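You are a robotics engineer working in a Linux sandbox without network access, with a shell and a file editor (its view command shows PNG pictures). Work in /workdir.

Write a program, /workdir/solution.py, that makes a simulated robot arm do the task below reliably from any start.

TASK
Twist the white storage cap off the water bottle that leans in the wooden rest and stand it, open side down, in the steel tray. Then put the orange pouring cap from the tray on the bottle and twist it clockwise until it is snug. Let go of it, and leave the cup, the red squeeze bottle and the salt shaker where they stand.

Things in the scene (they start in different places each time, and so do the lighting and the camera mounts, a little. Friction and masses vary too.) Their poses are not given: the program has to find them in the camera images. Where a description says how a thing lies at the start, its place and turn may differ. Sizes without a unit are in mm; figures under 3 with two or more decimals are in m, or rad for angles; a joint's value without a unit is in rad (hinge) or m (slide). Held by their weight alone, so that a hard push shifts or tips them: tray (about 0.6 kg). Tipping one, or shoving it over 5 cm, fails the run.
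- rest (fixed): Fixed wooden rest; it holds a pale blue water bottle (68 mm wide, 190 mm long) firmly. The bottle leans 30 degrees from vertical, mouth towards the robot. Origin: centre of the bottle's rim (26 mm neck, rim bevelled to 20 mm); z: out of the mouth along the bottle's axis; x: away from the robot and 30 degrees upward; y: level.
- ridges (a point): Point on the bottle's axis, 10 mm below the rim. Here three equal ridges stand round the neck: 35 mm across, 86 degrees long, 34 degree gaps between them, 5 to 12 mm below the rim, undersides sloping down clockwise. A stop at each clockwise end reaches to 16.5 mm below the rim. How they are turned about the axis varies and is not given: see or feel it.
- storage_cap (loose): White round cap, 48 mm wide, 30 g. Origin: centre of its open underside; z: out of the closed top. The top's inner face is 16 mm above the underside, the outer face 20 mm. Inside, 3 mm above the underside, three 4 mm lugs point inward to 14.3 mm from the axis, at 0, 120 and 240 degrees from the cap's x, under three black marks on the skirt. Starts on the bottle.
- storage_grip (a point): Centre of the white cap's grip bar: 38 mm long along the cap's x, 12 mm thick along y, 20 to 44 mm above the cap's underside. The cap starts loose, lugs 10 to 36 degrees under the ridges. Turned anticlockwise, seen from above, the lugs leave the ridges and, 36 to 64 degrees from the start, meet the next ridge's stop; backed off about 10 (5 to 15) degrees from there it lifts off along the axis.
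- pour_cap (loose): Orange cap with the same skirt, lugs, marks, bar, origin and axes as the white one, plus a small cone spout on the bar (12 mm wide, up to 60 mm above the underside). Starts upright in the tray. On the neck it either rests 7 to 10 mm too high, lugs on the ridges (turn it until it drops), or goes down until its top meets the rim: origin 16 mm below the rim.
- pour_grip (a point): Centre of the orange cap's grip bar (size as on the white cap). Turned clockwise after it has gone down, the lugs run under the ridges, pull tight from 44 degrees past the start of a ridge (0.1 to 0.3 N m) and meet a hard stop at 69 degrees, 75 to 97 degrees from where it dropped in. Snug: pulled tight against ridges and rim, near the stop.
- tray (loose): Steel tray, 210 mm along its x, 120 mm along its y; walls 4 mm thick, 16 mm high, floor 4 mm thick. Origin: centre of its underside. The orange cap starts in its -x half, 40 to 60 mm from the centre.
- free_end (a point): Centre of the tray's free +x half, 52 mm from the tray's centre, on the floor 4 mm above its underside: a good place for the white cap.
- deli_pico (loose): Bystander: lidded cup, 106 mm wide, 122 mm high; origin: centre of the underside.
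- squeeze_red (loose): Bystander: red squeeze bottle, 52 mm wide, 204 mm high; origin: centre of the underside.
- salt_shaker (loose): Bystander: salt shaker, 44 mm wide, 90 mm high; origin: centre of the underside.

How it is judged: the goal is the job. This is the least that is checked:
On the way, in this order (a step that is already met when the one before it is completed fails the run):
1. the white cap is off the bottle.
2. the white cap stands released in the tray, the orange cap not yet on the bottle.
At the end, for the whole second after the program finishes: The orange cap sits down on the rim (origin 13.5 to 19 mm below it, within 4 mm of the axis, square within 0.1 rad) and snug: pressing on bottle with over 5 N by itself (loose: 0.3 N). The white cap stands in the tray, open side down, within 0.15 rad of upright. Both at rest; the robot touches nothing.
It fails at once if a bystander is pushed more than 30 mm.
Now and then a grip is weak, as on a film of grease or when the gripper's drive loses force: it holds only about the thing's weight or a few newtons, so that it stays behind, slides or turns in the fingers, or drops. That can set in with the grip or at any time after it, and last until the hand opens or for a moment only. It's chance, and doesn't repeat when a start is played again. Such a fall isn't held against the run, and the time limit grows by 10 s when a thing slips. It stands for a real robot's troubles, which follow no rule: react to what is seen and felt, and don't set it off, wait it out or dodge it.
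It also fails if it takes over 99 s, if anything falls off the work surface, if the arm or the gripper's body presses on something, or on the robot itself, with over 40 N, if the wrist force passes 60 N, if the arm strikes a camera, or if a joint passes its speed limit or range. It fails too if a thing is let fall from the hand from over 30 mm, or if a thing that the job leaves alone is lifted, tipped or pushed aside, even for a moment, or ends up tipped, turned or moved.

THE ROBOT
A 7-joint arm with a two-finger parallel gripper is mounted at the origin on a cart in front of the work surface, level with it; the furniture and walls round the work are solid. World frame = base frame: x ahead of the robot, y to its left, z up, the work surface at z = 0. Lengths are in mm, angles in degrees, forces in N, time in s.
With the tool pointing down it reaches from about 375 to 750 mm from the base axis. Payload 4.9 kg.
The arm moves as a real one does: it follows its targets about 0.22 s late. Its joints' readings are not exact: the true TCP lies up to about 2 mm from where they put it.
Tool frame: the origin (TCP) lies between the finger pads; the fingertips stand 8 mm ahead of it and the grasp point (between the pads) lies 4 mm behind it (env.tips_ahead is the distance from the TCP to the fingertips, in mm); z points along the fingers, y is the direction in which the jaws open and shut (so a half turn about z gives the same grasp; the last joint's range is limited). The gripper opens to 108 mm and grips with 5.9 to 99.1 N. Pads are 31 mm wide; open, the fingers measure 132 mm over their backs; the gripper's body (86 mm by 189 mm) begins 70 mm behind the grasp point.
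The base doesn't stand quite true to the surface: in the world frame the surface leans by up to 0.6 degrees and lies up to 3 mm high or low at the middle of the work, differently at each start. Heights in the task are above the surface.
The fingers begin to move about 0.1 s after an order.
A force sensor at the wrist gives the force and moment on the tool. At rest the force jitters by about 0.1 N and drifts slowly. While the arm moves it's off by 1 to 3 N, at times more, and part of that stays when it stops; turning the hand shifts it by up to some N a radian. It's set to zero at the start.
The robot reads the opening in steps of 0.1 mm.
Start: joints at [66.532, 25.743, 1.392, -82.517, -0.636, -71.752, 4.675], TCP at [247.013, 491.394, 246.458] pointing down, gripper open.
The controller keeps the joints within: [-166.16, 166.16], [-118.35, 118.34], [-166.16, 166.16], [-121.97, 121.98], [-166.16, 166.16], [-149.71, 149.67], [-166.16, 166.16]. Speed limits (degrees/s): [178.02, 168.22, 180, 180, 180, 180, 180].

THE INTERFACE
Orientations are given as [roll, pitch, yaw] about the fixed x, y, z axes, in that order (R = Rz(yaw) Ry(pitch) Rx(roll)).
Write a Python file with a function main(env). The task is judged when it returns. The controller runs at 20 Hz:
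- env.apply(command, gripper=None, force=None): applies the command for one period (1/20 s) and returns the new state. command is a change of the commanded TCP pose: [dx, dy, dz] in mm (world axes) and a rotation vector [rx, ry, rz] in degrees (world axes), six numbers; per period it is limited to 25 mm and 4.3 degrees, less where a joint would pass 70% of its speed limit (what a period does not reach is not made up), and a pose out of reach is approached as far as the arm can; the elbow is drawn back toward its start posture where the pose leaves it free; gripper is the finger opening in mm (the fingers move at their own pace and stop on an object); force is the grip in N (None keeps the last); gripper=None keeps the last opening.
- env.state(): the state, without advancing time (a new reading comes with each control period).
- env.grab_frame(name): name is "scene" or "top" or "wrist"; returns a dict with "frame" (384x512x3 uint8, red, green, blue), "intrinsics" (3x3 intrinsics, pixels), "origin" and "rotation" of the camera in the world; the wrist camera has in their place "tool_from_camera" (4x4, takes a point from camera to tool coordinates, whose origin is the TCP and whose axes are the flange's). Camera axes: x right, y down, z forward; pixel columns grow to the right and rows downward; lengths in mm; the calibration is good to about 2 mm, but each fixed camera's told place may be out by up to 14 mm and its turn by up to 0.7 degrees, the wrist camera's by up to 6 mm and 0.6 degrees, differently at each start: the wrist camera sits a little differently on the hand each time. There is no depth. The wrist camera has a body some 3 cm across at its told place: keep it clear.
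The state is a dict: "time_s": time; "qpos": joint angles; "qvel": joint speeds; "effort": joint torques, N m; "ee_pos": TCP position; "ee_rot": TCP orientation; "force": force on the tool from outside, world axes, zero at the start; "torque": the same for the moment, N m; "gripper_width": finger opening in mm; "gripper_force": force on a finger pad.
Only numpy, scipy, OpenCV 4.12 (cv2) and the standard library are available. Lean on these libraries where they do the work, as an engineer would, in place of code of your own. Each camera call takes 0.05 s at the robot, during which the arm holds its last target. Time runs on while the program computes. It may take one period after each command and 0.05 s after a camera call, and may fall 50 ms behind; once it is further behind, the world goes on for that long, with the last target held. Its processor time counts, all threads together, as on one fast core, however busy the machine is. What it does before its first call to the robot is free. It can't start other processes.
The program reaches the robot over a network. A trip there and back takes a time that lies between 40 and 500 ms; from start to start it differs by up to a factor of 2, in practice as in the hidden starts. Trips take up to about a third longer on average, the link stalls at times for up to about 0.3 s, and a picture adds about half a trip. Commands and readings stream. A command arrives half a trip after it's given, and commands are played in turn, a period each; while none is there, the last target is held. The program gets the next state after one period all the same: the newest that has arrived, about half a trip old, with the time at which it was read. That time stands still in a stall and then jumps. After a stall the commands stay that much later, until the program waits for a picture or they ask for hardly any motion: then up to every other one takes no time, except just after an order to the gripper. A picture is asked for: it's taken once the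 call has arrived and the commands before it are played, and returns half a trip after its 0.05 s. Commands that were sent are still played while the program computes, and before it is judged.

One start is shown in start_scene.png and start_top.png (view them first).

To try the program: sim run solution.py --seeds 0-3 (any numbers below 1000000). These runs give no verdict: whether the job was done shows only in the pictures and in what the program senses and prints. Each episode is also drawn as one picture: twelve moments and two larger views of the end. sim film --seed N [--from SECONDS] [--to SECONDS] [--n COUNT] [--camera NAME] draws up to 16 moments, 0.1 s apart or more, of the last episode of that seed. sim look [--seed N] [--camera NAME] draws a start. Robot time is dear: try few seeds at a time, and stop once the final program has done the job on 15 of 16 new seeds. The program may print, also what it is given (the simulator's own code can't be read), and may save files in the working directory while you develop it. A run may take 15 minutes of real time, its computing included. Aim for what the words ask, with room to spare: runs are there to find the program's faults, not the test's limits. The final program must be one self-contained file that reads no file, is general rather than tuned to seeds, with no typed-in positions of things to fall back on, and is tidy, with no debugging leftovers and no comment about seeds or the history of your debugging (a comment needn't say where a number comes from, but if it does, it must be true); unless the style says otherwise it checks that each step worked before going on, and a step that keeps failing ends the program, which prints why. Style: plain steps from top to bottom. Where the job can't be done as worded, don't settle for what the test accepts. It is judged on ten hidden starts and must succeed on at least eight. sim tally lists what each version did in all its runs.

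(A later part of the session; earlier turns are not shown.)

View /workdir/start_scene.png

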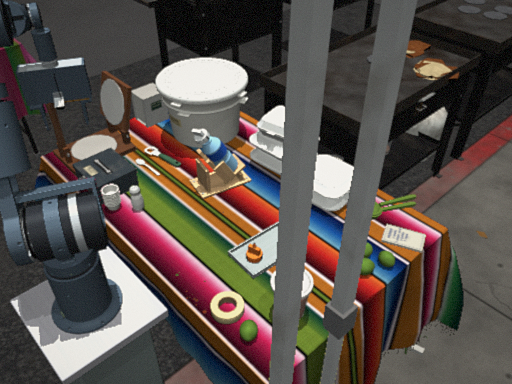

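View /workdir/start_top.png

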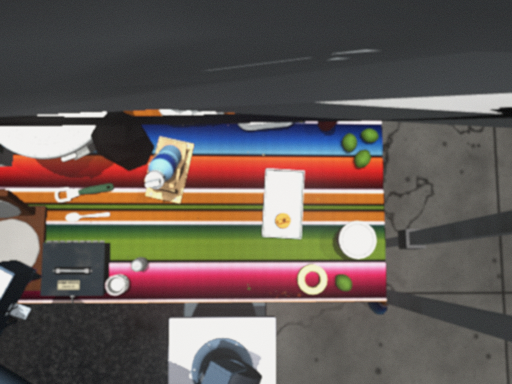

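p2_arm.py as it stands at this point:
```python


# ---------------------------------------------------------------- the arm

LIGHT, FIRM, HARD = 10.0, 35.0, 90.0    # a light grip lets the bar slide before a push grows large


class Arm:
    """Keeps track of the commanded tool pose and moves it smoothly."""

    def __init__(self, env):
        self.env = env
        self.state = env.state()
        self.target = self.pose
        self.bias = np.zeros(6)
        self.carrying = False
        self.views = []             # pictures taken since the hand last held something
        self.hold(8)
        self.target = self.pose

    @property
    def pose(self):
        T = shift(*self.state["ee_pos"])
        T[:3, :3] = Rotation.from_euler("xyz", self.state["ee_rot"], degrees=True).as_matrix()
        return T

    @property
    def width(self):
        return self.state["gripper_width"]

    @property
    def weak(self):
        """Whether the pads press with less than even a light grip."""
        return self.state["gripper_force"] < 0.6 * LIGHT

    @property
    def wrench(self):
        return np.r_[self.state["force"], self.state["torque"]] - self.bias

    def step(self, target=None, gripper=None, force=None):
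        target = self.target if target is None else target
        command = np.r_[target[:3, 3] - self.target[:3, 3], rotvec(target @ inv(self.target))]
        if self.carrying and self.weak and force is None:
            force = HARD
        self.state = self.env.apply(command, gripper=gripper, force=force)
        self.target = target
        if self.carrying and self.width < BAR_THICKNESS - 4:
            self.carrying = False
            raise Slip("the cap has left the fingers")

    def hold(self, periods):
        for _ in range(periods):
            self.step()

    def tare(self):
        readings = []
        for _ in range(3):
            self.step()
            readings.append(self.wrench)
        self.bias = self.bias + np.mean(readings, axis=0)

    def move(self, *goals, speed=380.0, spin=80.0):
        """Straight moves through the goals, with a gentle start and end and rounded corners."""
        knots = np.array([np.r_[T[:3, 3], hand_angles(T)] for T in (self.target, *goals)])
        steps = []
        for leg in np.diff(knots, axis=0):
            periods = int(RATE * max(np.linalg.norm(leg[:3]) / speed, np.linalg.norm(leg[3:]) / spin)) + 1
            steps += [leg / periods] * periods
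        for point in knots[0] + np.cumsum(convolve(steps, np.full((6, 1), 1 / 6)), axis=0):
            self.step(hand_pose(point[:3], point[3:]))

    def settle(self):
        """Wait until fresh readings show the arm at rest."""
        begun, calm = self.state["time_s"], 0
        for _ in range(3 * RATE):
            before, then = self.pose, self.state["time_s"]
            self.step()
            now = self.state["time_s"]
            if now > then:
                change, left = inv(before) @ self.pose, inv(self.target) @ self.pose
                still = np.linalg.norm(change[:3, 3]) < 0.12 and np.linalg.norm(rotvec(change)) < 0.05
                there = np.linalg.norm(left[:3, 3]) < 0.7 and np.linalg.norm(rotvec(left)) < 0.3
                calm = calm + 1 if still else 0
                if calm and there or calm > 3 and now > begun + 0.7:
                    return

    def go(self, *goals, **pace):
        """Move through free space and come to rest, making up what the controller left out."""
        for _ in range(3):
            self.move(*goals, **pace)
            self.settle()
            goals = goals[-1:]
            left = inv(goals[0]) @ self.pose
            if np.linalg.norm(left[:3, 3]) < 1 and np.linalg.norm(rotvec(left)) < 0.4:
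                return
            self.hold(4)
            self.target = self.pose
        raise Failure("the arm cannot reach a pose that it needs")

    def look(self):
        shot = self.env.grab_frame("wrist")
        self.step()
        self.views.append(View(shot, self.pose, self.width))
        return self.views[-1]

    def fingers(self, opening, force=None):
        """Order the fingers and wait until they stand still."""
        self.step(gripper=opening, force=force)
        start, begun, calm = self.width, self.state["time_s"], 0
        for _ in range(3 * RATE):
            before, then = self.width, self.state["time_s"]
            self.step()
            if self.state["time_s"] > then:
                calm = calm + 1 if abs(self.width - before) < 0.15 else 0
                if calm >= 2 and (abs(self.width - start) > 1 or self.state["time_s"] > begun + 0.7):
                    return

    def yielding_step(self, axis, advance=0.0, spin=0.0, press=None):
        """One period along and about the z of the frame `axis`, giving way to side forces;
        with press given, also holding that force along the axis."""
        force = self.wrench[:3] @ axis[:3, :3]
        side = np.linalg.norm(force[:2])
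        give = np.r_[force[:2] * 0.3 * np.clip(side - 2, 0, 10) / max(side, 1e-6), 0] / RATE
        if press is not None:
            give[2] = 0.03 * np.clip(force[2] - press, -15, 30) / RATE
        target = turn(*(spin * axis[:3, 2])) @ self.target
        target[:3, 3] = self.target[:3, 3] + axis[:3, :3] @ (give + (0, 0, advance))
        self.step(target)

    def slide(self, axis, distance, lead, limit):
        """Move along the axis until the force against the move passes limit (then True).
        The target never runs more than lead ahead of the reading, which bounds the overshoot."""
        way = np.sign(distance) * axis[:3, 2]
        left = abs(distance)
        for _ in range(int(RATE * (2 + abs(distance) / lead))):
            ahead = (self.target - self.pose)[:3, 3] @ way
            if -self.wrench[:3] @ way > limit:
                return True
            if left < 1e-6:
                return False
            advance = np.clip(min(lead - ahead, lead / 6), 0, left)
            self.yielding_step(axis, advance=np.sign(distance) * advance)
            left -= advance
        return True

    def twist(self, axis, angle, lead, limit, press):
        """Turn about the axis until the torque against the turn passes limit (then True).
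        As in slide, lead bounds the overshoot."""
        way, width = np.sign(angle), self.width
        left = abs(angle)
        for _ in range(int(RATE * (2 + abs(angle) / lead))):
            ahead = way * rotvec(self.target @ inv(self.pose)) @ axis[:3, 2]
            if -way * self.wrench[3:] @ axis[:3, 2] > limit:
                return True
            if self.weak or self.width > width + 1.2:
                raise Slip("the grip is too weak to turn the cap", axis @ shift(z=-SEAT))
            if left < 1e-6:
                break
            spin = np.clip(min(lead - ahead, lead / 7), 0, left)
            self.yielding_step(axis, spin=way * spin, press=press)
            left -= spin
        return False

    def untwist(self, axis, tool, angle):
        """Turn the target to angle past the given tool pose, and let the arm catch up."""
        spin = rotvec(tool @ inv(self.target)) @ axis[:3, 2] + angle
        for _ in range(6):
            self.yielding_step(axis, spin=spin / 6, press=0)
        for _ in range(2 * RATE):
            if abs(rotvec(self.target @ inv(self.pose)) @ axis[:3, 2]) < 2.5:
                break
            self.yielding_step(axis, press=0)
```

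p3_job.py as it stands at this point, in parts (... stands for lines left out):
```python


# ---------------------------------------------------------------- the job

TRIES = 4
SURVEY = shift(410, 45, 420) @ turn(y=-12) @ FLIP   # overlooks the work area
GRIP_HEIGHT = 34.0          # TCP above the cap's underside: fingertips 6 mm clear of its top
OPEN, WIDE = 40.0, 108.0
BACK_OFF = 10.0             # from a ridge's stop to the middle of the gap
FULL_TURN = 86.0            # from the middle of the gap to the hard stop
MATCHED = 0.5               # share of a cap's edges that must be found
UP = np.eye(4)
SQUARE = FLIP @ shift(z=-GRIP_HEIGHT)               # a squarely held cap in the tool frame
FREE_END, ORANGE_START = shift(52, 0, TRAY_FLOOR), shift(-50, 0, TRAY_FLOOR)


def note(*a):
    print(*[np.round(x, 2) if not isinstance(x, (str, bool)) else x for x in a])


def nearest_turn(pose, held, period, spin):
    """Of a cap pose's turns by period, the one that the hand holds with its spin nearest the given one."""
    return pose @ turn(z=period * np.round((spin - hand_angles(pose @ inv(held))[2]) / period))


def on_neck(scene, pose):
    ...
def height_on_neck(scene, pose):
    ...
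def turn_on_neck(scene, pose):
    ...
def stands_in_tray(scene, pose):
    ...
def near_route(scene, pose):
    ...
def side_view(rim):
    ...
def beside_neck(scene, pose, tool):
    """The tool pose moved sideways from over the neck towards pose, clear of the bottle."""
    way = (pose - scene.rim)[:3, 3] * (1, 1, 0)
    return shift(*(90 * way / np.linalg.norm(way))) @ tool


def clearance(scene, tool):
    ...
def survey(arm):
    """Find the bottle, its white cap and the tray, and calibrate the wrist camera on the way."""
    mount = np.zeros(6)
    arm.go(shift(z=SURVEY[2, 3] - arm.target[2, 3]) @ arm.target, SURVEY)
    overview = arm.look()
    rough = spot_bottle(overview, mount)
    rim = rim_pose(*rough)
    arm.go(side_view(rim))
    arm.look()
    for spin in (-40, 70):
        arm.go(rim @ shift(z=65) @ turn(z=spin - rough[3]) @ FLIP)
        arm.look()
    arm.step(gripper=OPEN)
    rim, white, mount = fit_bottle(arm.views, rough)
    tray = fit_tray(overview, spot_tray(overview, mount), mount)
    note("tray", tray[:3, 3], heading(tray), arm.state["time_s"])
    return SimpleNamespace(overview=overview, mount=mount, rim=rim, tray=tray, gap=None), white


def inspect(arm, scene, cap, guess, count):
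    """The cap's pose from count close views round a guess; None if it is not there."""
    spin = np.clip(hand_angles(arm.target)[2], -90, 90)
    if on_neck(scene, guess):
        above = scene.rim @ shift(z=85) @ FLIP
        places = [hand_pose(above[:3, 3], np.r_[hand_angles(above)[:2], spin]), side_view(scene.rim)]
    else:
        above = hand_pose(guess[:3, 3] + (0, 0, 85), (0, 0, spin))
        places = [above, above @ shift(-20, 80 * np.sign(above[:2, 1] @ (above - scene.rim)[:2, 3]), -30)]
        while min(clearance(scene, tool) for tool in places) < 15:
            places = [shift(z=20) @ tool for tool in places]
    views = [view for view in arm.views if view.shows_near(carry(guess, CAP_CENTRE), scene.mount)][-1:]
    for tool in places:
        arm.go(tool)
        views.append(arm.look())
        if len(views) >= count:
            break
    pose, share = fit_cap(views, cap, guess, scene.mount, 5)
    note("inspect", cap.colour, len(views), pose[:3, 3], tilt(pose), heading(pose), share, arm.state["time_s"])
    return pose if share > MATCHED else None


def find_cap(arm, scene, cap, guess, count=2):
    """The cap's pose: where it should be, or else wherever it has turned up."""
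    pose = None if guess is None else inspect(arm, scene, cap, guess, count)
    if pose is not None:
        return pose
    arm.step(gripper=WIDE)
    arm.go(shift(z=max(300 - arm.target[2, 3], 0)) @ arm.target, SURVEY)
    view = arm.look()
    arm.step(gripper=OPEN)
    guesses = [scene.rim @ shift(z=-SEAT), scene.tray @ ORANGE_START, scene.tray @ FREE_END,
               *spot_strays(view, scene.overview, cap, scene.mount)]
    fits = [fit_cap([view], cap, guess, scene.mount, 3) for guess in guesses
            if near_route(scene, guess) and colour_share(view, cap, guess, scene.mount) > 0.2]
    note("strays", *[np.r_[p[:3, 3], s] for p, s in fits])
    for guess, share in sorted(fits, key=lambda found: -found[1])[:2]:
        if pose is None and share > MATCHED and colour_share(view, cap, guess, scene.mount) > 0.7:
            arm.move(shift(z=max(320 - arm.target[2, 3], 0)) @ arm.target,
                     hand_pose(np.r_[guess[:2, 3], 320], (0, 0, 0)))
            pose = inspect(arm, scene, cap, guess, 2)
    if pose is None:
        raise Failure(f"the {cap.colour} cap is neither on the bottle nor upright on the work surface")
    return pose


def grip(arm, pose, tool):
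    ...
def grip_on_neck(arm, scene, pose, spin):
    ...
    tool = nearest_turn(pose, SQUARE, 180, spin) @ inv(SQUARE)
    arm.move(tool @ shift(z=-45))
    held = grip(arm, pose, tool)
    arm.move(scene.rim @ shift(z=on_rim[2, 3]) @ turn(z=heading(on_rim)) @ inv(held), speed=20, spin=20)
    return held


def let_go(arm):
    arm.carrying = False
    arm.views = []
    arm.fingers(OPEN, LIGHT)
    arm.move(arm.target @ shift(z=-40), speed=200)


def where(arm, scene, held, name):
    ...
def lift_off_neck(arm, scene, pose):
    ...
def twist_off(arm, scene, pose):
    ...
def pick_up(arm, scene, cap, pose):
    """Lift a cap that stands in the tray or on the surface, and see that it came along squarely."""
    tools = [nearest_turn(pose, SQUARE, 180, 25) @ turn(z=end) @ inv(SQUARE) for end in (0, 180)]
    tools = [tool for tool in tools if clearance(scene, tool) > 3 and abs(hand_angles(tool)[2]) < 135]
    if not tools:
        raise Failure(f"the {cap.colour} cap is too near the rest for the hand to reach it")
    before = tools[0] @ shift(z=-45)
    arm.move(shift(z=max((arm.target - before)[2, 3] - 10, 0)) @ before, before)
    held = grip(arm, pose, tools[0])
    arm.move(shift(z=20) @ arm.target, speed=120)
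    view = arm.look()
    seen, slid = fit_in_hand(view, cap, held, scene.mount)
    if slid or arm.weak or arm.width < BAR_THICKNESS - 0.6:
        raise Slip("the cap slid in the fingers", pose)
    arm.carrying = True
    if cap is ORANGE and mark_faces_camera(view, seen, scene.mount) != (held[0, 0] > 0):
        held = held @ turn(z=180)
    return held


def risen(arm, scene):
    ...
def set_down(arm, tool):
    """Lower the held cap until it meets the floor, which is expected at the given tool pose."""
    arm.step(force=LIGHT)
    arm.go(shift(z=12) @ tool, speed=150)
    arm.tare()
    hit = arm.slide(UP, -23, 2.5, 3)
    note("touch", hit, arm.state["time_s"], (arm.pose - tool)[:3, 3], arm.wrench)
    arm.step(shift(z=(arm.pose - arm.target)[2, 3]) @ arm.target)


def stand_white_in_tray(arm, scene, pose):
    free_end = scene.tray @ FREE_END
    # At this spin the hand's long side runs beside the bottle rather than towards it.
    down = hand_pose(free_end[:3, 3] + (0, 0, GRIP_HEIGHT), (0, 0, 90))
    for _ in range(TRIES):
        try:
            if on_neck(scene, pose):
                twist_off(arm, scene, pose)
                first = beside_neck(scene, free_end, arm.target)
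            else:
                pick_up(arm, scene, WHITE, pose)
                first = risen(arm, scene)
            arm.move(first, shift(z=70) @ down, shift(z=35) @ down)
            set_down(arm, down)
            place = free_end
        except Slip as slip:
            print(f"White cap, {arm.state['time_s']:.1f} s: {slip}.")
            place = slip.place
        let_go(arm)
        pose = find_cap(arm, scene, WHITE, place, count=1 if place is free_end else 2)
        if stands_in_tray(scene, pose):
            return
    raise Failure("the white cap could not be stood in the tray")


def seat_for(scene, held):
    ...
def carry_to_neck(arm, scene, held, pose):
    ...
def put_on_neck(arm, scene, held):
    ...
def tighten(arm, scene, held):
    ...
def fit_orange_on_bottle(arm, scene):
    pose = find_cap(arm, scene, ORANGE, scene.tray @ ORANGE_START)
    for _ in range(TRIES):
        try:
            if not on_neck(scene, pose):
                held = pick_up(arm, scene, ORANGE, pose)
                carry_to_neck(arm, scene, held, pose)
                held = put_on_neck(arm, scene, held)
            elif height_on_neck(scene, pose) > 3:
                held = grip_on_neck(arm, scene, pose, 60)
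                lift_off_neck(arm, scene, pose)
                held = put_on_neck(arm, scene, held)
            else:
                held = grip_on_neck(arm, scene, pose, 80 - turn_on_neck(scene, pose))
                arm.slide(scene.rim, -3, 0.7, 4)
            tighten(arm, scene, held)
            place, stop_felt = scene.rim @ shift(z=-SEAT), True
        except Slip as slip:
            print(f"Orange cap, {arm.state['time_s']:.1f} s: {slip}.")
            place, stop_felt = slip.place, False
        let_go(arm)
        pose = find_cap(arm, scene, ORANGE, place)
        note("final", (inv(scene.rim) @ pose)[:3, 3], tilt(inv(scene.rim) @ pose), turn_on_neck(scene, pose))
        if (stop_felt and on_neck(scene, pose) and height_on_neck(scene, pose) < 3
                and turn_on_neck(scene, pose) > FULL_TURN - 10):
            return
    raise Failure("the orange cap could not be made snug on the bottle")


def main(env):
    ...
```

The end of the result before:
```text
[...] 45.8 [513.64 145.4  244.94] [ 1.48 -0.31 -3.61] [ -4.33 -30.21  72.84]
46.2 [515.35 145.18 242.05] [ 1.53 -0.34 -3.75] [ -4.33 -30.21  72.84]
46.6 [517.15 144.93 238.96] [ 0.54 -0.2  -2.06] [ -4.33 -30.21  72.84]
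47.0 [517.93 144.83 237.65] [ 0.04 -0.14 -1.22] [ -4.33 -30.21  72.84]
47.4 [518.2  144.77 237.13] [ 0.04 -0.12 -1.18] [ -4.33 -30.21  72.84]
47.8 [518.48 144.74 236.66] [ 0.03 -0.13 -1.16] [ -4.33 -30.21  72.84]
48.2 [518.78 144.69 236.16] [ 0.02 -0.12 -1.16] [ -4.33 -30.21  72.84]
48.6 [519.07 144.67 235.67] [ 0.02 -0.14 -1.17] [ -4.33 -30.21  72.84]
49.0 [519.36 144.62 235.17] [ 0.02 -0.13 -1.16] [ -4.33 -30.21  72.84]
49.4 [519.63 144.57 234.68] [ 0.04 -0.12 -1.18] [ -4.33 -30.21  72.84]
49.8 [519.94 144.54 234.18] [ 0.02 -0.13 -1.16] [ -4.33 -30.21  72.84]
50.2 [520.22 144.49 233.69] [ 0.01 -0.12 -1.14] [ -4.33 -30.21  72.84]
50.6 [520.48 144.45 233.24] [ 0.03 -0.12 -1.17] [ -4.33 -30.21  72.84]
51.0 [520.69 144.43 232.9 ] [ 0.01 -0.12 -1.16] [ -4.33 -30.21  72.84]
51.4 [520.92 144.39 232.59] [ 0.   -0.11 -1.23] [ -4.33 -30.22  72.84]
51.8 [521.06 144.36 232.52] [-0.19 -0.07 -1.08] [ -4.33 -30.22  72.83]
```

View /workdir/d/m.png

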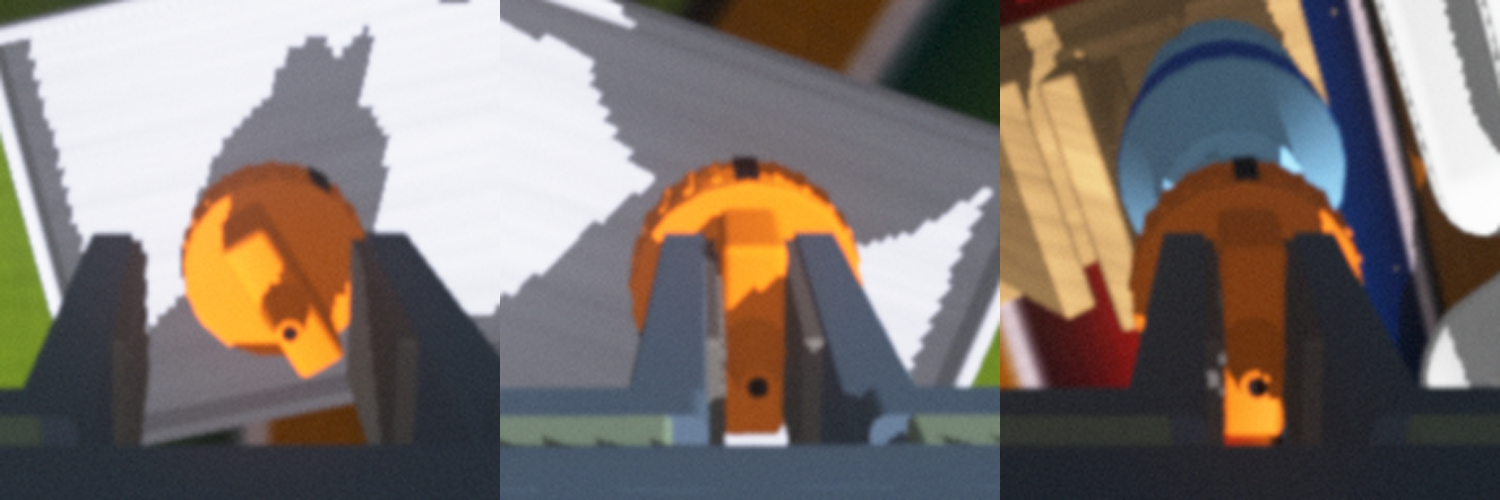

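```bash
cd /workdir; python3 - <<'E'
import re
s=open('p2_arm.py').read()
s=s.replace('''        if self.carrying and self.weak and force is None:
            force = HARD
        self.state = self.env.apply(command, gripper=gripper, force=force)
''','''        self.grip = self.grip if force is None else force
        # A carried cap is squeezed harder for as long as the fingers' drive falls short.
        short = self.ordered == HARD and self.state["gripper_force"] < 0.8 * HARD
        order = HARD if self.carrying and (self.weak or short) else self.grip
        self.state = self.env.apply(command, gripper=gripper, force=None if order == self.ordered else order)
        self.ordered = order
''')
s=s.replace('''        self.carrying = False
        self.views = []  ''','''        self.grip, self.ordered = FIRM, None
        self.carrying = False
        self.views = []  ''')
s=s.replace('''        self.hold(8)
        self.target = self.pose
''','')
s=s.replace('''    def go(self''','''    def go(self''')
s=s.replace('''        return self.views[-1]
''','''        return self.views[-1]

    def look_from(self, *goals):
        self.go(*goals)
        view = self.look()
        self.target = self.pose     # at rest by now: drop what is left of any offset
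        return view
''')
s=s.replace('''left[:3, 3]) < 0.7 and''','''left[:3, 3]) < 0.8 and''')
open('p2_arm.py','w').write(s)

s=open('p3_job.py').read()
s=s.replace('''    arm.go(shift(z=SURVEY[2, 3] - arm.target[2, 3]) @ arm.target, SURVEY)
    overview = arm.look()
''','''    overview = arm.look_from(raised(arm.target, SURVEY[2, 3]), SURVEY)
''').replace('''    arm.go(side_view(rim))
    arm.look()
''','''    arm.look_from(side_view(rim))
''').replace('''        arm.go(rim @ shift(z=65) @ turn(z=spin - rough[3]) @ FLIP)
        arm.look()
''','''        arm.look_from(rim @ shift(z=65) @ turn(z=spin - rough[3]) @ FLIP)
''').replace('''        arm.go(tool)
        views.append(arm.look())
''','''        views.append(arm.look_from(tool))
''').replace('''    arm.go(shift(z=max(300 - arm.target[2, 3], 0)) @ arm.target, SURVEY)
    view = arm.look()
''','''    view = arm.look_from(raised(arm.target, OVERHEAD), SURVEY)
''').replace('''            arm.move(shift(z=max(320 - arm.target[2, 3], 0)) @ arm.target,
                     hand_pose(np.r_[guess[:2, 3], 320], (0, 0, 0)))
''','''            arm.move(raised(arm.target, OVERHEAD), hand_pose(np.r_[guess[:2, 3], OVERHEAD], (0, 0, 0)))
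''').replace('''    arm.move(shift(z=max((arm.target - before)[2, 3] - 10, 0)) @ before, before)
''','''    arm.move(raised(before, arm.target[2, 3] - 10), before)
''')
s=s.replace("def nearest_turn",'''def raised(tool, height):
    return shift(z=max(height - tool[2, 3], 0)) @ tool


def nearest_turn''')
s=s.replace("GRIP_HEIGHT = 34.0","OVERHEAD = 320.0            # TCP height at which the hand passes over the bottle\nGRIP_HEIGHT = 34.0")
s=s.replace('''    """The tool pose moved sideways from over the neck towards pose, clear of the bottle."""''','''    """The tool pose moved from over the neck towards pose, and a little away from the robot,
    where the elbow would run out of bend."""''').replace("return shift(*(90 * way / np.linalg.norm(way))) @ tool","return shift(*(90 * way / np.linalg.norm(way) + (35, 0, 0))) @ tool")
s=s.replace('''    pose = None if guess is None else inspect(arm, scene, cap, guess, count)
''','''    pose = None if guess is None else inspect(arm, scene, cap, guess, count)
''')
s=s.replace('''def let_go(arm):''','''def after_slip(arm, scene, cap, slip):
    """Report a slip and say where to look for the cap first; None after a fall from a height."""
    print(f"{arm.state['time_s']:.1f} s, {cap.colour} cap: {slip}.")
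    last = arm.pose @ SQUARE
    if slip.place is not None:
        return slip.place
    if on_neck(scene, last):
        return scene.rim @ shift(z=-SEAT)
    return shift(*last[:2, 3], TRAY_FLOOR) if last[2, 3] < 35 else None


def let_go(arm):''')
s=s.replace('''            print(f"White cap, {arm.state['time_s']:.1f} s: {slip}.")
            place = slip.place
''','''            place = after_slip(arm, scene, WHITE, slip)
''').replace('''            print(f"Orange cap, {arm.state['time_s']:.1f} s: {slip}.")
            place, stop_felt = slip.place, False
''','''            place, stop_felt = after_slip(arm, scene, ORANGE, slip), False
''')
s=s.replace("    hit = arm.slide(UP","    arm.slide(UP").replace('note("touch", hit,','note("touch",')
open('p3_job.py','w').write(s)

head='''"""Swap a water bottle's white storage cap for the orange pouring cap.

Everything is found with the wrist camera, by fitting edge models of the bottle, the caps and
the tray; views all round the bottle also calibrate the camera's mount. The stop that the white
cap meets when it is turned back tells where the gaps between the neck's ridges are, and so how
the orange cap must go on. Lengths are in mm, angles in degrees, poses are 4x4 matrices.
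"""
'''
s=head+''.join(open(f).read() for f in ('p1_vis.py','p2_arm.py','p3_job.py'))
s=re.sub(r'def note\(.*?\n\n\n','',s,flags=re.S)
s=re.sub(r'def where\(.*?\n\n\n','',s,flags=re.S)
s=re.sub(r'^ *(note\(|where\(|SCORES).*\n','',s,flags=re.M)
open('solution.py','w').write(s)
E
cat solution.py
```

```text
"""Swap a water bottle's white storage cap for the orange pouring cap.

Everything is found with the wrist camera, by fitting edge models of the bottle, the caps and
the tray; views all round the bottle also calibrate the camera's mount. The stop that the white
cap meets when it is turned back tells where the gaps between the neck's ridges are, and so how
the orange cap must go on. Lengths are in mm, angles in degrees, poses are 4x4 matrices.
"""
from collections import namedtuple
from types import SimpleNamespace

import cv2
import numpy as np
from scipy.optimize import least_squares
from scipy.signal import convolve
from scipy.spatial import ConvexHull
from scipy.spatial.transform import Rotation

cv2.setNumThreads(1)

RATE = 20                   # control periods a second
LEAN = 30.0                 # bottle axis from the vertical
BOTTLE_LENGTH, BOTTLE_RADIUS = 190.0, 34.0
LABEL_TOP, LABEL_BOTTOM = 65.5, 104.5   # dark band, below the rim
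SEAT = 16.0                 # a seated cap's underside, below the rim
CAP_RADIUS, BAR_THICKNESS = 24.0, 12.0
TRAY_FLOOR, TRAY_WALL = 4.0, 16.0
TRAY_HALF = (105.0, 60.0)
MOUNT_SPREAD = np.array([3, 3, 3, 0.4, 0.4, 0.4])


class Failure(Exception):
    """The job cannot go on."""


class Slip(Exception):
    """A try went wrong and is worth repeating; place is where the cap should be, if known."""

    def __init__(self, what, place=None):
        super().__init__(what)
        self.place = place


# ---------------------------------------------------------------- poses (4x4)

def shift(x=0.0, y=0.0, z=0.0):
    T = np.eye(4)
    T[:3, 3] = x, y, z
    return T


def turn(x=0.0, y=0.0, z=0.0):
    """Rotation by a rotation vector in degrees."""
    T = np.eye(4)
    T[:3, :3] = cv2.Rodrigues(np.radians([x, y, z]))[0]
    return T


def nudge(v):
    return shift(*v[:3]) @ turn(*v[3:6])


def inv(T):
    out = np.eye(4)
    out[:3, :3] = T[:3, :3].T
    out[:3, 3] = -T[:3, :3].T @ T[:3, 3]
    return out


def carry(T, points):
    return points @ T[:3, :3].T + T[:3, 3]


def rotvec(T):
    return Rotation.from_matrix(T[:3, :3]).as_rotvec(degrees=True)


def heading(T):
    """Angle of a pose's x axis about the parent's z."""
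    return np.degrees(np.arctan2(T[1, 0], T[0, 0]))


def tilt(T):
    return np.degrees(np.arccos(np.clip(T[2, 2], -1, 1)))


def wrap(angle, period=360.0):
    return (angle + period / 2) % period - period / 2


def rim_pose(x, y, z, yaw):
    return shift(x, y, z) @ turn(z=yaw) @ turn(y=-LEAN)


FLIP = turn(x=180)          # tool looking down a frame's z axis


def hand_angles(tool):
    """A tool orientation as a swing from straight down (x, y) and a spin about the fingers."""
    up = -tool[:3, 2]
    swing = np.array([-up[1], up[0]]) / max(np.hypot(up[0], up[1]), 1e-9) * tilt(tool @ FLIP)
    return np.r_[swing, wrap(heading(turn(*-swing) @ tool) - 20) + 20]


def hand_pose(position, angles):
    return shift(*position) @ turn(*angles[:2]) @ turn(z=angles[2]) @ FLIP


# ---------------------------------------------------------------- shape models

def ring(r, z, n=40):
    a = np.linspace(0, 2 * np.pi, n, endpoint=False)
    return np.c_[r * np.cos(a), r * np.sin(a), np.full(n, float(z))]


def box(xs, ys, zs):
    return np.array([(x, y, z) for x in xs for y in ys for z in zs], float)


def circle(r, z, n=40):
    """Edge samples: rows of point and tangent."""
    p = ring(r, z, n)
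    return np.c_[p, -p[:, 1] / r, p[:, 0] / r, np.zeros(n)]


def line(a, b, n):
    a, b = np.array(a, float), np.array(b, float)
    u = (np.arange(n)[:, None] + 1) / (n + 1)
    return np.c_[a + u * (b - a), np.tile((b - a) / np.linalg.norm(b - a), (n, 1))]


def rectangle(hx, hy, z, nx, ny):
    return np.vstack([line((-hx, s * hy, z), (hx, s * hy, z), nx) for s in (-1, 1)]
                     + [line((s * hx, -hy, z), (s * hx, hy, z), ny) for s in (-1, 1)])


def on_wall(r, angle, z):
    return r * np.cos(angle), r * np.sin(angle), z


class Shape:
    """Sharp edges, round walls (r0, z0, r1, z1, samples) and the convex solids that hide them."""

    def __init__(self, edges, walls=(), solids=(), slack=0.5):
        self.edges = np.vstack(edges)
        self.walls, self.corners = walls, solids
        self.solids = [np.unique(ConvexHull(s).equations.round(5), axis=0) for s in solids]
        self.slack = slack

    def visible(self, points, eye):
        seen = np.ones(len(points), bool)
        for planes in self.solids:
            depth = points @ planes[:, :3].T + planes[:, 3] + self.slack
            rate = (eye - points) @ planes[:, :3].T
            t = -depth / np.where(np.abs(rate) < 1e-9, 1e-9, rate)
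            enter = np.where(rate < 0, t, 0).max(1)
            leave = np.where(rate >= 0, t, 1).min(1)
            seen &= np.maximum(enter, 0) >= leave
        return seen

    def outline(self, eye):
        """The edge samples that can be seen from eye (in the shape's frame)."""
        parts = [self.edges]
        bearing, reach = np.arctan2(eye[1], eye[0]), np.hypot(eye[0], eye[1])
        for r0, z0, r1, z1, n in self.walls:
            r = r0 + (r1 - r0) * (eye[2] - z0) / (z1 - z0)
            if abs(r) < reach:
                half = np.arccos(r / reach)
                parts += [line(on_wall(r0, a, z0), on_wall(r1, a, z1), n)
                          for a in (bearing - half, bearing + half)]
        samples = np.vstack(parts)
        return samples[self.visible(samples[:, :3], eye)]


MARKS = np.radians([0, 120, 240])
MARK_HALF = 0.1
CAP_CENTRE = np.array([0.0, 0.0, 15.0])


def cap_shape(spout):
    edges = [circle(24, 0.5), circle(24, 19.5, 56), rectangle(19, 6, 43.3, 9, 3)]
    edges += [line((-19, y, 20), (19, y, 20), 6) for y in (-6, 6)]
    edges += [line((x, y, 20), (x, y, 44), 4) for x in (-18.8, 18.8) for y in (-5.8, 5.8)]
    edges += [line(on_wall(24.5, a + s, 2), on_wall(24.5, a + s, 16), 4)
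              for a in MARKS for s in (-MARK_HALF, MARK_HALF)]
    walls = [(24, 0, 24, 20, 4)]
    solids = [np.vstack([ring(24, 0, 24), ring(24, 20, 24)]), box((-19, 19), (-6, 6), (15, 44))]
    if spout:
        edges.append(circle(1.7, 60, 10))
        walls.append((6, 44, 3, 60, 4))
        solids.append(np.vstack([ring(6, 43, 12), ring(3, 60, 12)]))
    return Shape(edges, walls, solids)


Cap = namedtuple("Cap", "colour shape")
WHITE, ORANGE = Cap("white", cap_shape(False)), Cap("orange", cap_shape(True))
BOTTLE = Shape(
    [circle(BOTTLE_RADIUS, -LABEL_TOP, 60), circle(BOTTLE_RADIUS, -LABEL_BOTTOM, 60)],
    [(BOTTLE_RADIUS, -LABEL_BOTTOM, BOTTLE_RADIUS, -58, 14)],
    [np.vstack([ring(BOTTLE_RADIUS, -BOTTLE_LENGTH, 24), ring(BOTTLE_RADIUS, -55, 24), ring(15, -25, 24)]),
     np.vstack([ring(27, -SEAT, 16), ring(27, 30, 16)])])
TRAY = Shape([rectangle(*TRAY_HALF, TRAY_WALL, 24, 14)])


# ---------------------------------------------------------------- pictures

class View:
    """A wrist picture and the tool pose it was taken from. `mount` arguments are the
    six-number correction (mm, degrees) to the camera's told place on the hand."""

    def __init__(self, shot, tool, opening):
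        self.rgb = shot["frame"]
        self.K = np.array(shot["intrinsics"], float)
        self.told = np.array(shot["tool_from_camera"], float)
        self.tool, self.opening = tool, opening
        self.tone = cv2.GaussianBlur(self.rgb.astype(np.float32) / 160, (0, 0), 0.6)
        self.hsv = cv2.cvtColor(cv2.GaussianBlur(self.rgb, (3, 3), 0), cv2.COLOR_RGB2HSV)

    def camera(self, mount):
        return self.tool @ self.told @ nudge(mount)

    def pixels(self, in_camera):
        return in_camera[..., :2] / np.maximum(in_camera[..., 2:], 1) * np.diag(self.K)[:2] + self.K[:2, 2]

    def project(self, points, mount):
        return self.pixels(carry(inv(self.camera(mount)), points))

    def clear(self, mount, margin):
        """Mask of the pixels that the hand does not cover."""
        mask = np.zeros(self.rgb.shape[:2], np.uint8)
        mask[3:-3, 3:-3] = 1
        half = self.opening / 2
        parts = [box((-60, 16), (-95, 95), (-110, -72))]
        for s in (-1, 1):
            parts.append(np.vstack([box((-16, 16), (s * half, s * (half + 8)), (8,)),
                                    box((-18, 18), (s * half, s * (half + 22)), (-75,))]))
        for part in parts:
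            hull = cv2.convexHull(self.project(carry(self.tool, part), mount).astype(np.int32))
            cv2.fillConvexPoly(mask, hull, 0)
        return cv2.erode(mask, np.ones((2 * margin + 1,) * 2, np.uint8)).astype(np.float32)

    def shows_near(self, point, mount):
        """Whether the point is close to the camera and well inside the picture."""
        in_camera = carry(inv(self.camera(mount)), point)
        return in_camera[2] < 350 and sample(self.clear(mount, 20), self.pixels(in_camera)[None])[0] > 0.5

    def colour(self, name):
        h, s, v = (self.hsv[..., i] for i in range(3))
        mask = {"white": (s < 45) & (v > 60),
                "grey": (s < 60) & (v > 35),
                "orange": (h > 4) & (h < 26) & (s > 130) & (v > 60),
                "pale blue": (h > 85) & (h < 108) & (s > 35) & (s < 150) & (v > 70),
                "dark blue": (h > 105) & (h < 125) & (s > 150)}[name]
        return mask.astype(np.float32)


def sample(image, uv):
    """Bilinear image values at pixel positions (..., 2); zero outside."""
    grid = np.ascontiguousarray(uv.reshape(len(uv), -1, 2), np.float32)
    return cv2.remap(image, grid, None, cv2.INTER_LINEAR).reshape(uv.shape[:-1] + image.shape[2:])


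def edge_profiles(view, shape, camera_from_shape, clear, offsets):
    """Visible model edge points, their pixels and normals, and the edge strength along each normal."""
    samples = shape.outline(inv(camera_from_shape)[:3, 3])
    points = samples[:, :3]
    uv = view.pixels(carry(camera_from_shape, points))
    along = view.pixels(carry(camera_from_shape, points + samples[:, 3:])) - uv
    along /= np.linalg.norm(along, axis=1, keepdims=True) + 1e-9
    normal = along[:, ::-1] * (1, -1)
    at = uv[:, None] + normal[:, None] * offsets[:, None]
    change = sum(sample(view.tone, at + (0.7 * normal + s * along)[:, None])
                 - sample(view.tone, at + (-0.7 * normal + s * along)[:, None]) for s in (-1, 1))
    keep = sample(clear, uv) > 0.99
    return points[keep], uv[keep], normal[keep], np.linalg.norm(change, axis=2)[keep] / 2


def match_edges(view, shape, camera_from_shape, clear, reach):
    """Pair each model edge point with the best image edge within reach pixels."""
    offsets = np.arange(-reach - 0.5, reach + 0.6, 0.5)
    points, uv, normal, strength = edge_profiles(view, shape, camera_from_shape, clear, offsets)
    left, mid, right = strength[:, :-2], strength[:, 1:-1], strength[:, 2:]
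    merit = np.sqrt(mid) * ((mid >= left) & (mid > right)) * np.exp(-0.7 * (offsets[1:-1] / reach) ** 2)
    rows, best = np.arange(len(points)), merit.argmax(1)
    a, b, c = left[rows, best], mid[rows, best], right[rows, best]
    found = (merit[rows, best] > 0) & (b > 0.04)
    offset = offsets[1:-1][best] + 0.25 * (a - c) / np.minimum(a - 2 * b + c, -1e-6)
    target = (uv * normal).sum(1) + offset
    weight = np.sqrt(np.minimum(b / 0.3, 1))
    return points[found], normal[found], target[found], weight[found], len(points)


def fit(views, shapes, poses, start, spread, mount, mount_spread=0.0, reaches=(5, 3, 2, 1.5)):
    """Fit shapes to the edges in the views. poses(x) gives their poses; x is held near start
    by spread, the camera mount near mount by mount_spread. Each view but the last may shift a
    little, as the arm's readings are not exact. Returns x, mount and each shape's matched share."""
    n, m = len(start), len(views) - 1
    prior = np.r_[start, mount, np.zeros(3 * m)]
    sigma = np.r_[spread, np.broadcast_to(mount_spread, 6), np.full(3 * m, 0.5)]
    free = sigma > 0

    def values(u):
        x = prior.copy()
        x[free] += u * sigma[free]
        return x

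    def relative(u):
        x = values(u)
        placed = poses(x[:n])
        on_hand = inv(views[0].told @ nudge(x[n:n + 6]))
        slips = np.r_[x[n + 6:], 0, 0, 0].reshape(-1, 3)
        cameras = [on_hand @ shift(*slip) @ inv(view.tool) for view, slip in zip(views, slips)]
        return [camera @ pose for camera in cameras for pose in placed]

    def misses(u):
        return [(views[0].pixels(carry(T, points)) * normal).sum(1) - target
                for T, (points, normal, target, _, _) in zip(relative(u), matches)]

    u = np.zeros(free.sum())
    for reach in reaches:
        clear = [view.clear(values(u)[n:n + 6], 3) for view in views]
        pairs = [(view, shape, mask) for view, mask in zip(views, clear) for shape in shapes]
        matches = [match_edges(view, shape, T, mask, reach) for (view, shape, mask), T in zip(pairs, relative(u))]
        weight = np.concatenate([match[3] for match in matches])
        scale = reach / 3

        def residuals(u):
            miss = np.concatenate(misses(u)) / scale
            return np.r_[weight * scale * np.sign(miss) * np.sqrt(np.log1p(miss ** 2)), u]

        u = least_squares(residuals, u, method="lm", max_nfev=4, x_scale=1.0, ftol=1e-3).x
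    close = np.reshape([(np.abs(miss) < 1).sum() for miss in misses(u)], (len(views), -1))
    total = np.reshape([match[4] for match in matches], (len(views), -1))
    x = values(u)
    return x[:n], x[n:n + 6], close.sum(0) / np.maximum(total.sum(0), 20)


def bottle_scores(view, mount, rims, yaws):
    """For each yaw and rim position: how well a white cap, a pale body and a dark band line up."""
    def upper(z, angles):
        return np.array([on_wall(BOTTLE_RADIUS, a, z) for a in np.radians(angles)])

    parts = [("white", np.vstack([ring(17, 4, 8), ring(0, 26, 1)]), 1.5),
             ("pale blue", upper(-55, [-60, -30, 0, 30, 60]), 1.0),
             ("dark blue", upper(-85, [-60, -30, 0, 30, 60]), 1.0),
             ("pale blue", upper(-150, [-50, 0, 50]), 0.7)]
    scores = 0.0
    for colour, points, weight in parts:
        mask = cv2.GaussianBlur(view.colour(colour), (0, 0), 3)
        scores += weight * np.array([
            sample(mask, view.project(rims[:, None] + carry(rim_pose(0, 0, 0, yaw), points), mount)).mean(1)
            for yaw in yaws])
    return scores


def spot_bottle(view, mount):
    """Rough x, y, z and yaw of the rim, taking the bottle's foot to be a little above the surface."""
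    lean = np.radians(LEAN)
    height = BOTTLE_LENGTH * np.cos(lean) + BOTTLE_RADIUS * np.sin(lean) + 35
    white = cv2.GaussianBlur(view.colour("white"), (0, 0), 3)[::3, ::3] > 0.7
    if white.any():
        rims = on_plane(view, mount, np.argwhere(white)[:, ::-1] * 3.0, height)
        yaws = np.arange(-45, 46, 5)
        scores = bottle_scores(view, mount, rims, yaws)
        i, j = np.unravel_index(scores.argmax(), scores.shape)
        if scores[i, j] > 2.5:
            return np.r_[rims[j], yaws[i]]
    raise Failure("the bottle with its white cap is not in sight")
< truncated lines 368-753 >
...2]) < 2.5:
                break
            self.yielding_step(axis, press=0)


# ---------------------------------------------------------------- the job

TRIES = 4
SURVEY = shift(410, 45, 420) @ turn(y=-12) @ FLIP   # overlooks the work area
OVERHEAD = 320.0            # TCP height at which the hand passes over the bottle
GRIP_HEIGHT = 34.0          # TCP above the cap's underside: fingertips 6 mm clear of its top
OPEN, WIDE = 40.0, 108.0
BACK_OFF = 10.0             # from a ridge's stop to the middle of the gap
FULL_TURN = 86.0            # from the middle of the gap to the hard stop
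MATCHED = 0.5               # share of a cap's edges that must be found
UP = np.eye(4)
SQUARE = FLIP @ shift(z=-GRIP_HEIGHT)               # a squarely held cap in the tool frame
FREE_END, ORANGE_START = shift(52, 0, TRAY_FLOOR), shift(-50, 0, TRAY_FLOOR)


def raised(tool, height):
    return shift(z=max(height - tool[2, 3], 0)) @ tool


def nearest_turn(pose, held, period, spin):
    """Of a cap pose's turns by period, the one that the hand holds with its spin nearest the given one."""
    return pose @ turn(z=period * np.round((spin - hand_angles(pose @ inv(held))[2]) / period))


def on_neck(scene, pose):
    x, y, z = (inv(scene.rim) @ pose)[:3, 3]
    return np.hypot(x, y) < 20 and abs(z + SEAT) < 25


def height_on_neck(scene, pose):
    return (inv(scene.rim) @ pose)[2, 3] + SEAT


def turn_on_neck(scene, pose):
    """How far the lugs have been turned clockwise from the middle of the gaps."""
    return wrap(scene.gap - heading(inv(scene.rim) @ pose) - 45, 120) + 45


def stands_in_tray(scene, pose):
    x, y, z = (inv(scene.tray) @ pose)[:3, 3]
    return (abs(x) < TRAY_HALF[0] - CAP_RADIUS and abs(y) < TRAY_HALF[1] - CAP_RADIUS
            and abs(z - TRAY_FLOOR) < 9 and tilt(pose) < 5)


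def near_route(scene, pose):
    """Whether a place is near the way from the bottle to the tray, where no bystander stands."""
    way, off = (scene.tray - scene.rim)[:2, 3], (pose - scene.rim)[:2, 3]
    return np.linalg.norm(off - np.clip(off @ way / (way @ way), 0.1, 0.9) * way) < 140


def side_view(rim):
    """A tool pose from which the camera sees the length of the bottle and the side of its cap."""
    return rim @ turn(y=LEAN) @ shift(-15, 0, 80) @ turn(y=-5) @ FLIP


def beside_neck(scene, pose, tool):
    """The tool pose moved from over the neck towards pose, and a little away from the robot,
    where the elbow would run out of bend."""
    way = (pose - scene.rim)[:3, 3] * (1, 1, 0)
    return shift(*(90 * way / np.linalg.norm(way) + (35, 0, 0))) @ tool


def clearance(scene, tool):
    """About how far the hand stays from the bottle and its rest, coming straight down to a pose."""
    level = shift(z=-scene.rim[2, 3]) @ scene.rim @ turn(y=LEAN)
    obstacle = np.vstack([carry(level, box((-40, 150), (-55, 55), (0, 15))),
                          carry(scene.rim, box((-45, 45), (-45, 45), (-BOTTLE_LENGTH, -70))),
                          carry(scene.rim, ring(18, 0, 8))])
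    planes = ConvexHull(obstacle).equations
    hand = np.vstack([box((-16, 16), (-32, 32), (8,)),
                      box((-43, 0, 43), np.linspace(-95, 95, 7), (-74,)),
                      box((60, 95), (-25, 10), (-165,))])
    points = np.vstack([carry(shift(z=dz) @ tool, hand) for dz in range(0, 200, 20)])
    return (points @ planes[:, :3].T + planes[:, 3]).max(1).min()


def survey(arm):
    """Find the bottle, its white cap and the tray, and calibrate the wrist camera on the way."""
    mount = np.zeros(6)
    overview = arm.look_from(raised(arm.target, SURVEY[2, 3]), SURVEY)
    rough = spot_bottle(overview, mount)
    rim = rim_pose(*rough)
    arm.look_from(side_view(rim))
    for spin in (-40, 70):
        arm.look_from(rim @ shift(z=65) @ turn(z=spin - rough[3]) @ FLIP)
    arm.step(gripper=OPEN)
    rim, white, mount = fit_bottle(arm.views, rough)
    tray = fit_tray(overview, spot_tray(overview, mount), mount)
    return SimpleNamespace(overview=overview, mount=mount, rim=rim, tray=tray, gap=None), white


def inspect(arm, scene, cap, guess, count):
    """The cap's pose from count close views round a guess; None if it is not there."""
    spin = np.clip(hand_angles(arm.target)[2], -90, 90)
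    if on_neck(scene, guess):
        above = scene.rim @ shift(z=85) @ FLIP
        places = [hand_pose(above[:3, 3], np.r_[hand_angles(above)[:2], spin]), side_view(scene.rim)]
    else:
        above = hand_pose(guess[:3, 3] + (0, 0, 85), (0, 0, spin))
        places = [above, above @ shift(-20, 80 * np.sign(above[:2, 1] @ (above - scene.rim)[:2, 3]), -30)]
        while min(clearance(scene, tool) for tool in places) < 15:
            places = [shift(z=20) @ tool for tool in places]
    views = [view for view in arm.views if view.shows_near(carry(guess, CAP_CENTRE), scene.mount)][-1:]
    for tool in places:
        views.append(arm.look_from(tool))
        if len(views) >= count:
            break
    pose, share = fit_cap(views, cap, guess, scene.mount, 5)
    return pose if share > MATCHED else None


def find_cap(arm, scene, cap, guess, count=2):
    """The cap's pose: where it should be, or else wherever it has turned up."""
    pose = None if guess is None else inspect(arm, scene, cap, guess, count)
    if pose is not None:
        return pose
    arm.step(gripper=WIDE)
    view = arm.look_from(raised(arm.target, OVERHEAD), SURVEY)
    arm.step(gripper=OPEN)
    guesses = [scene.rim @ shift(z=-SEAT), scene.tray @ ORANGE_START, scene.tray @ FREE_END,
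               *spot_strays(view, scene.overview, cap, scene.mount)]
    fits = [fit_cap([view], cap, guess, scene.mount, 3) for guess in guesses
            if near_route(scene, guess) and colour_share(view, cap, guess, scene.mount) > 0.2]
    for guess, share in sorted(fits, key=lambda found: -found[1])[:2]:
        if pose is None and share > MATCHED and colour_share(view, cap, guess, scene.mount) > 0.7:
            arm.move(raised(arm.target, OVERHEAD), hand_pose(np.r_[guess[:2, 3], OVERHEAD], (0, 0, 0)))
            pose = inspect(arm, scene, cap, guess, 2)
    if pose is None:
        raise Failure(f"the {cap.colour} cap is neither on the bottle nor upright on the work surface")
    return pose


def grip(arm, pose, tool):
    """Take a cap by its bar. Returns its pose in the tool frame."""
    arm.go(tool, speed=110)
    arm.tare()
    arm.views = []
    arm.fingers(0, FIRM)
    if abs(arm.width - BAR_THICKNESS) > 1.5:
        raise Slip("the fingers did not close on the bar", pose)
    return inv(tool) @ pose


def grip_on_neck(arm, scene, pose, spin):
    """Take a cap that is on the neck and bring it square onto the axis: a loose cap hangs
    askew, and its lugs would meet the ridges unevenly."""
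    on_rim = inv(scene.rim) @ pose
    if tilt(on_rim) < 3:
        pose = scene.rim @ shift(*on_rim[:3, 3]) @ turn(z=heading(on_rim))
    tool = nearest_turn(pose, SQUARE, 180, spin) @ inv(SQUARE)
    arm.move(tool @ shift(z=-45))
    held = grip(arm, pose, tool)
    arm.move(scene.rim @ shift(z=on_rim[2, 3]) @ turn(z=heading(on_rim)) @ inv(held), speed=20, spin=20)
    return held


def after_slip(arm, scene, cap, slip):
    """Report a slip and say where to look for the cap first; None after a fall from a height."""
    print(f"{arm.state['time_s']:.1f} s, {cap.colour} cap: {slip}.")
    last = arm.pose @ SQUARE
    if slip.place is not None:
        return slip.place
    if on_neck(scene, last):
        return scene.rim @ shift(z=-SEAT)
    return shift(*last[:2, 3], TRAY_FLOOR) if last[2, 3] < 35 else None


def let_go(arm):
    arm.carrying = False
    arm.views = []
    arm.fingers(OPEN, LIGHT)
    arm.move(arm.target @ shift(z=-40), speed=200)


def lift_off_neck(arm, scene, pose):
    arm.step(force=LIGHT)
    start = arm.target
    for distance, lead in ((5, 2.5), (9, 8)):
        if arm.slide(scene.rim, distance, lead, 8):
            raise Slip("the cap does not lift off the neck", pose)
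        if arm.weak:
            arm.slide(scene.rim, (start - arm.target)[:3, 3] @ scene.rim[:3, 2], 2.5, 4)
            raise Slip("the grip is too weak to lift the cap", pose)
    arm.carrying = True
    arm.step(force=FIRM)
    arm.move(shift(*(26 * scene.rim[:3, 2])) @ arm.target, speed=130)


def twist_off(arm, scene, pose):
    """Turn the white cap back to the stop, learn from that where the gaps are, and lift it off."""
    held = grip_on_neck(arm, scene, pose, 15)
    if height_on_neck(scene, pose) < 3:
        if not arm.twist(scene.rim, 80, 8, 0.25, 0):
            raise Slip("the white cap met no stop", pose)
        give = 1.5      # the arm's twist at that torque
        scene.gap = heading(inv(scene.rim) @ arm.pose @ held) - give - BACK_OFF
        arm.untwist(scene.rim, arm.pose, -give - BACK_OFF)
    lift_off_neck(arm, scene, pose)


def pick_up(arm, scene, cap, pose):
    """Lift a cap that stands in the tray or on the surface, and see that it came along squarely."""
    tools = [nearest_turn(pose, SQUARE, 180, 25) @ turn(z=end) @ inv(SQUARE) for end in (0, 180)]
    tools = [tool for tool in tools if clearance(scene, tool) > 3 and abs(hand_angles(tool)[2]) < 135]
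    if not tools:
        raise Failure(f"the {cap.colour} cap is too near the rest for the hand to reach it")
    before = tools[0] @ shift(z=-45)
    arm.move(raised(before, arm.target[2, 3] - 10), before)
    held = grip(arm, pose, tools[0])
    arm.move(shift(z=20) @ arm.target, speed=120)
    view = arm.look()
    seen, slid = fit_in_hand(view, cap, held, scene.mount)
    if slid or arm.weak or arm.width < BAR_THICKNESS - 0.6:
        raise Slip("the cap slid in the fingers", pose)
    arm.carrying = True
    if cap is ORANGE and mark_faces_camera(view, seen, scene.mount) != (held[0, 0] > 0):
        held = held @ turn(z=180)
    return held


def risen(arm, scene):
    """The tool pose straight above the present one from which the hand can swing away."""
    near_bottle = np.hypot(*(arm.target - scene.rim)[:2, 3]) < 190
    return shift(z=230 if near_bottle else 60) @ arm.target


def set_down(arm, tool):
    """Lower the held cap until it meets the floor, which is expected at the given tool pose."""
    arm.step(force=LIGHT)
    arm.go(shift(z=12) @ tool, speed=150)
    arm.tare()
    arm.slide(UP, -23, 2.5, 3)
    arm.step(shift(z=(arm.pose - arm.target)[2, 3]) @ arm.target)


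def stand_white_in_tray(arm, scene, pose):
    free_end = scene.tray @ FREE_END
    # At this spin the hand's long side runs beside the bottle rather than towards it.
    down = hand_pose(free_end[:3, 3] + (0, 0, GRIP_HEIGHT), (0, 0, 90))
    for _ in range(TRIES):
        try:
            if on_neck(scene, pose):
                twist_off(arm, scene, pose)
                first = beside_neck(scene, free_end, arm.target)
            else:
                pick_up(arm, scene, WHITE, pose)
                first = risen(arm, scene)
            arm.move(first, shift(z=70) @ down, shift(z=35) @ down)
            set_down(arm, down)
            place = free_end
        except Slip as slip:
            place = after_slip(arm, scene, WHITE, slip)
        let_go(arm)
        pose = find_cap(arm, scene, WHITE, place, count=1 if place is free_end else 2)
        if stands_in_tray(scene, pose):
            return
    raise Failure("the white cap could not be stood in the tray")


def seat_for(scene, held):
    """The orange cap's pose on the rim, lugs in the gaps, that leaves the wrist room to tighten it."""
    return nearest_turn(scene.rim @ shift(z=-SEAT) @ turn(z=scene.gap), held, 120, 80)


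def carry_to_neck(arm, scene, held, pose):
    over = seat_for(scene, held) @ shift(z=40) @ inv(held)
    arm.move(risen(arm, scene), beside_neck(scene, pose, over), over)


def put_on_neck(arm, scene, held):
    """Lower the orange cap onto the rim. If its lugs land on the ridges, turn it until it goes down."""
    arm.step(force=LIGHT)
    arm.move(seat_for(scene, held) @ shift(z=22) @ inv(held), speed=120)
    seen, slid = fit_in_hand(arm.look(), ORANGE, held, scene.mount)
    if slid:
        held = seen
    highest = -np.inf
    for offset in (0, 60, 0, 15, -15, 30, -30, 45, -45):
        trial = held @ turn(z=offset)
        seat = seat_for(scene, trial)
        arm.go(seat @ shift(z=19) @ inv(trial), speed=120)
        arm.tare()
        if not arm.slide(scene.rim, -15, 4.5, 5):
            arm.slide(scene.rim, -9, 1.1, 4)
        height = height_on_neck(scene, arm.pose @ trial)
        if height < max(2.8, highest - 5):
            if slid:
                raise Slip("the orange cap has slid in the fingers", seat)
            return trial
        highest = max(highest, height)
        arm.move(seat @ shift(z=19) @ inv(trial), speed=60)
    raise Slip("the orange cap does not go down to the rim", seat)


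def tighten(arm, scene, held):
    """Turn the seated orange cap clockwise until the hard stop is felt where it belongs."""
    arm.carrying = False
    arm.step(force=FIRM)
    begun = turn_on_neck(scene, arm.pose @ held)
    quick = max(FULL_TURN - 20 - begun, 0)
    stopped = arm.twist(scene.rim, -quick, 13, 0.6, 3) or arm.twist(scene.rim, -45, 8, 0.6, 3)
    turned = turn_on_neck(scene, arm.pose @ held)
    arm.untwist(scene.rim, arm.pose, 1.5)
    if not stopped or turned < FULL_TURN - 9:
        raise Slip(f"no hard stop where it belongs, turned {turned:.0f} degrees", scene.rim @ shift(z=-SEAT))


def fit_orange_on_bottle(arm, scene):
    pose = find_cap(arm, scene, ORANGE, scene.tray @ ORANGE_START)
    for _ in range(TRIES):
        try:
            if not on_neck(scene, pose):
                held = pick_up(arm, scene, ORANGE, pose)
                carry_to_neck(arm, scene, held, pose)
                held = put_on_neck(arm, scene, held)
            elif height_on_neck(scene, pose) > 3:
                held = grip_on_neck(arm, scene, pose, 60)
                lift_off_neck(arm, scene, pose)
                held = put_on_neck(arm, scene, held)
            else:
                held = grip_on_neck(arm, scene, pose, 80 - turn_on_neck(scene, pose))
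                arm.slide(scene.rim, -3, 0.7, 4)
            tighten(arm, scene, held)
            place, stop_felt = scene.rim @ shift(z=-SEAT), True
        except Slip as slip:
            place, stop_felt = after_slip(arm, scene, ORANGE, slip), False
        let_go(arm)
        pose = find_cap(arm, scene, ORANGE, place)
        if (stop_felt and on_neck(scene, pose) and height_on_neck(scene, pose) < 3
                and turn_on_neck(scene, pose) > FULL_TURN - 10):
            return
    raise Failure("the orange cap could not be made snug on the bottle")


def main(env):
    arm = Arm(env)
    try:
        scene, white = survey(arm)
        stand_white_in_tray(arm, scene, white)
        fit_orange_on_bottle(arm, scene)
        print("Done: the white cap stands in the tray and the orange cap is snug on the bottle.")
    except Failure as failure:
        print(f"Stopped: {failure}.")
```

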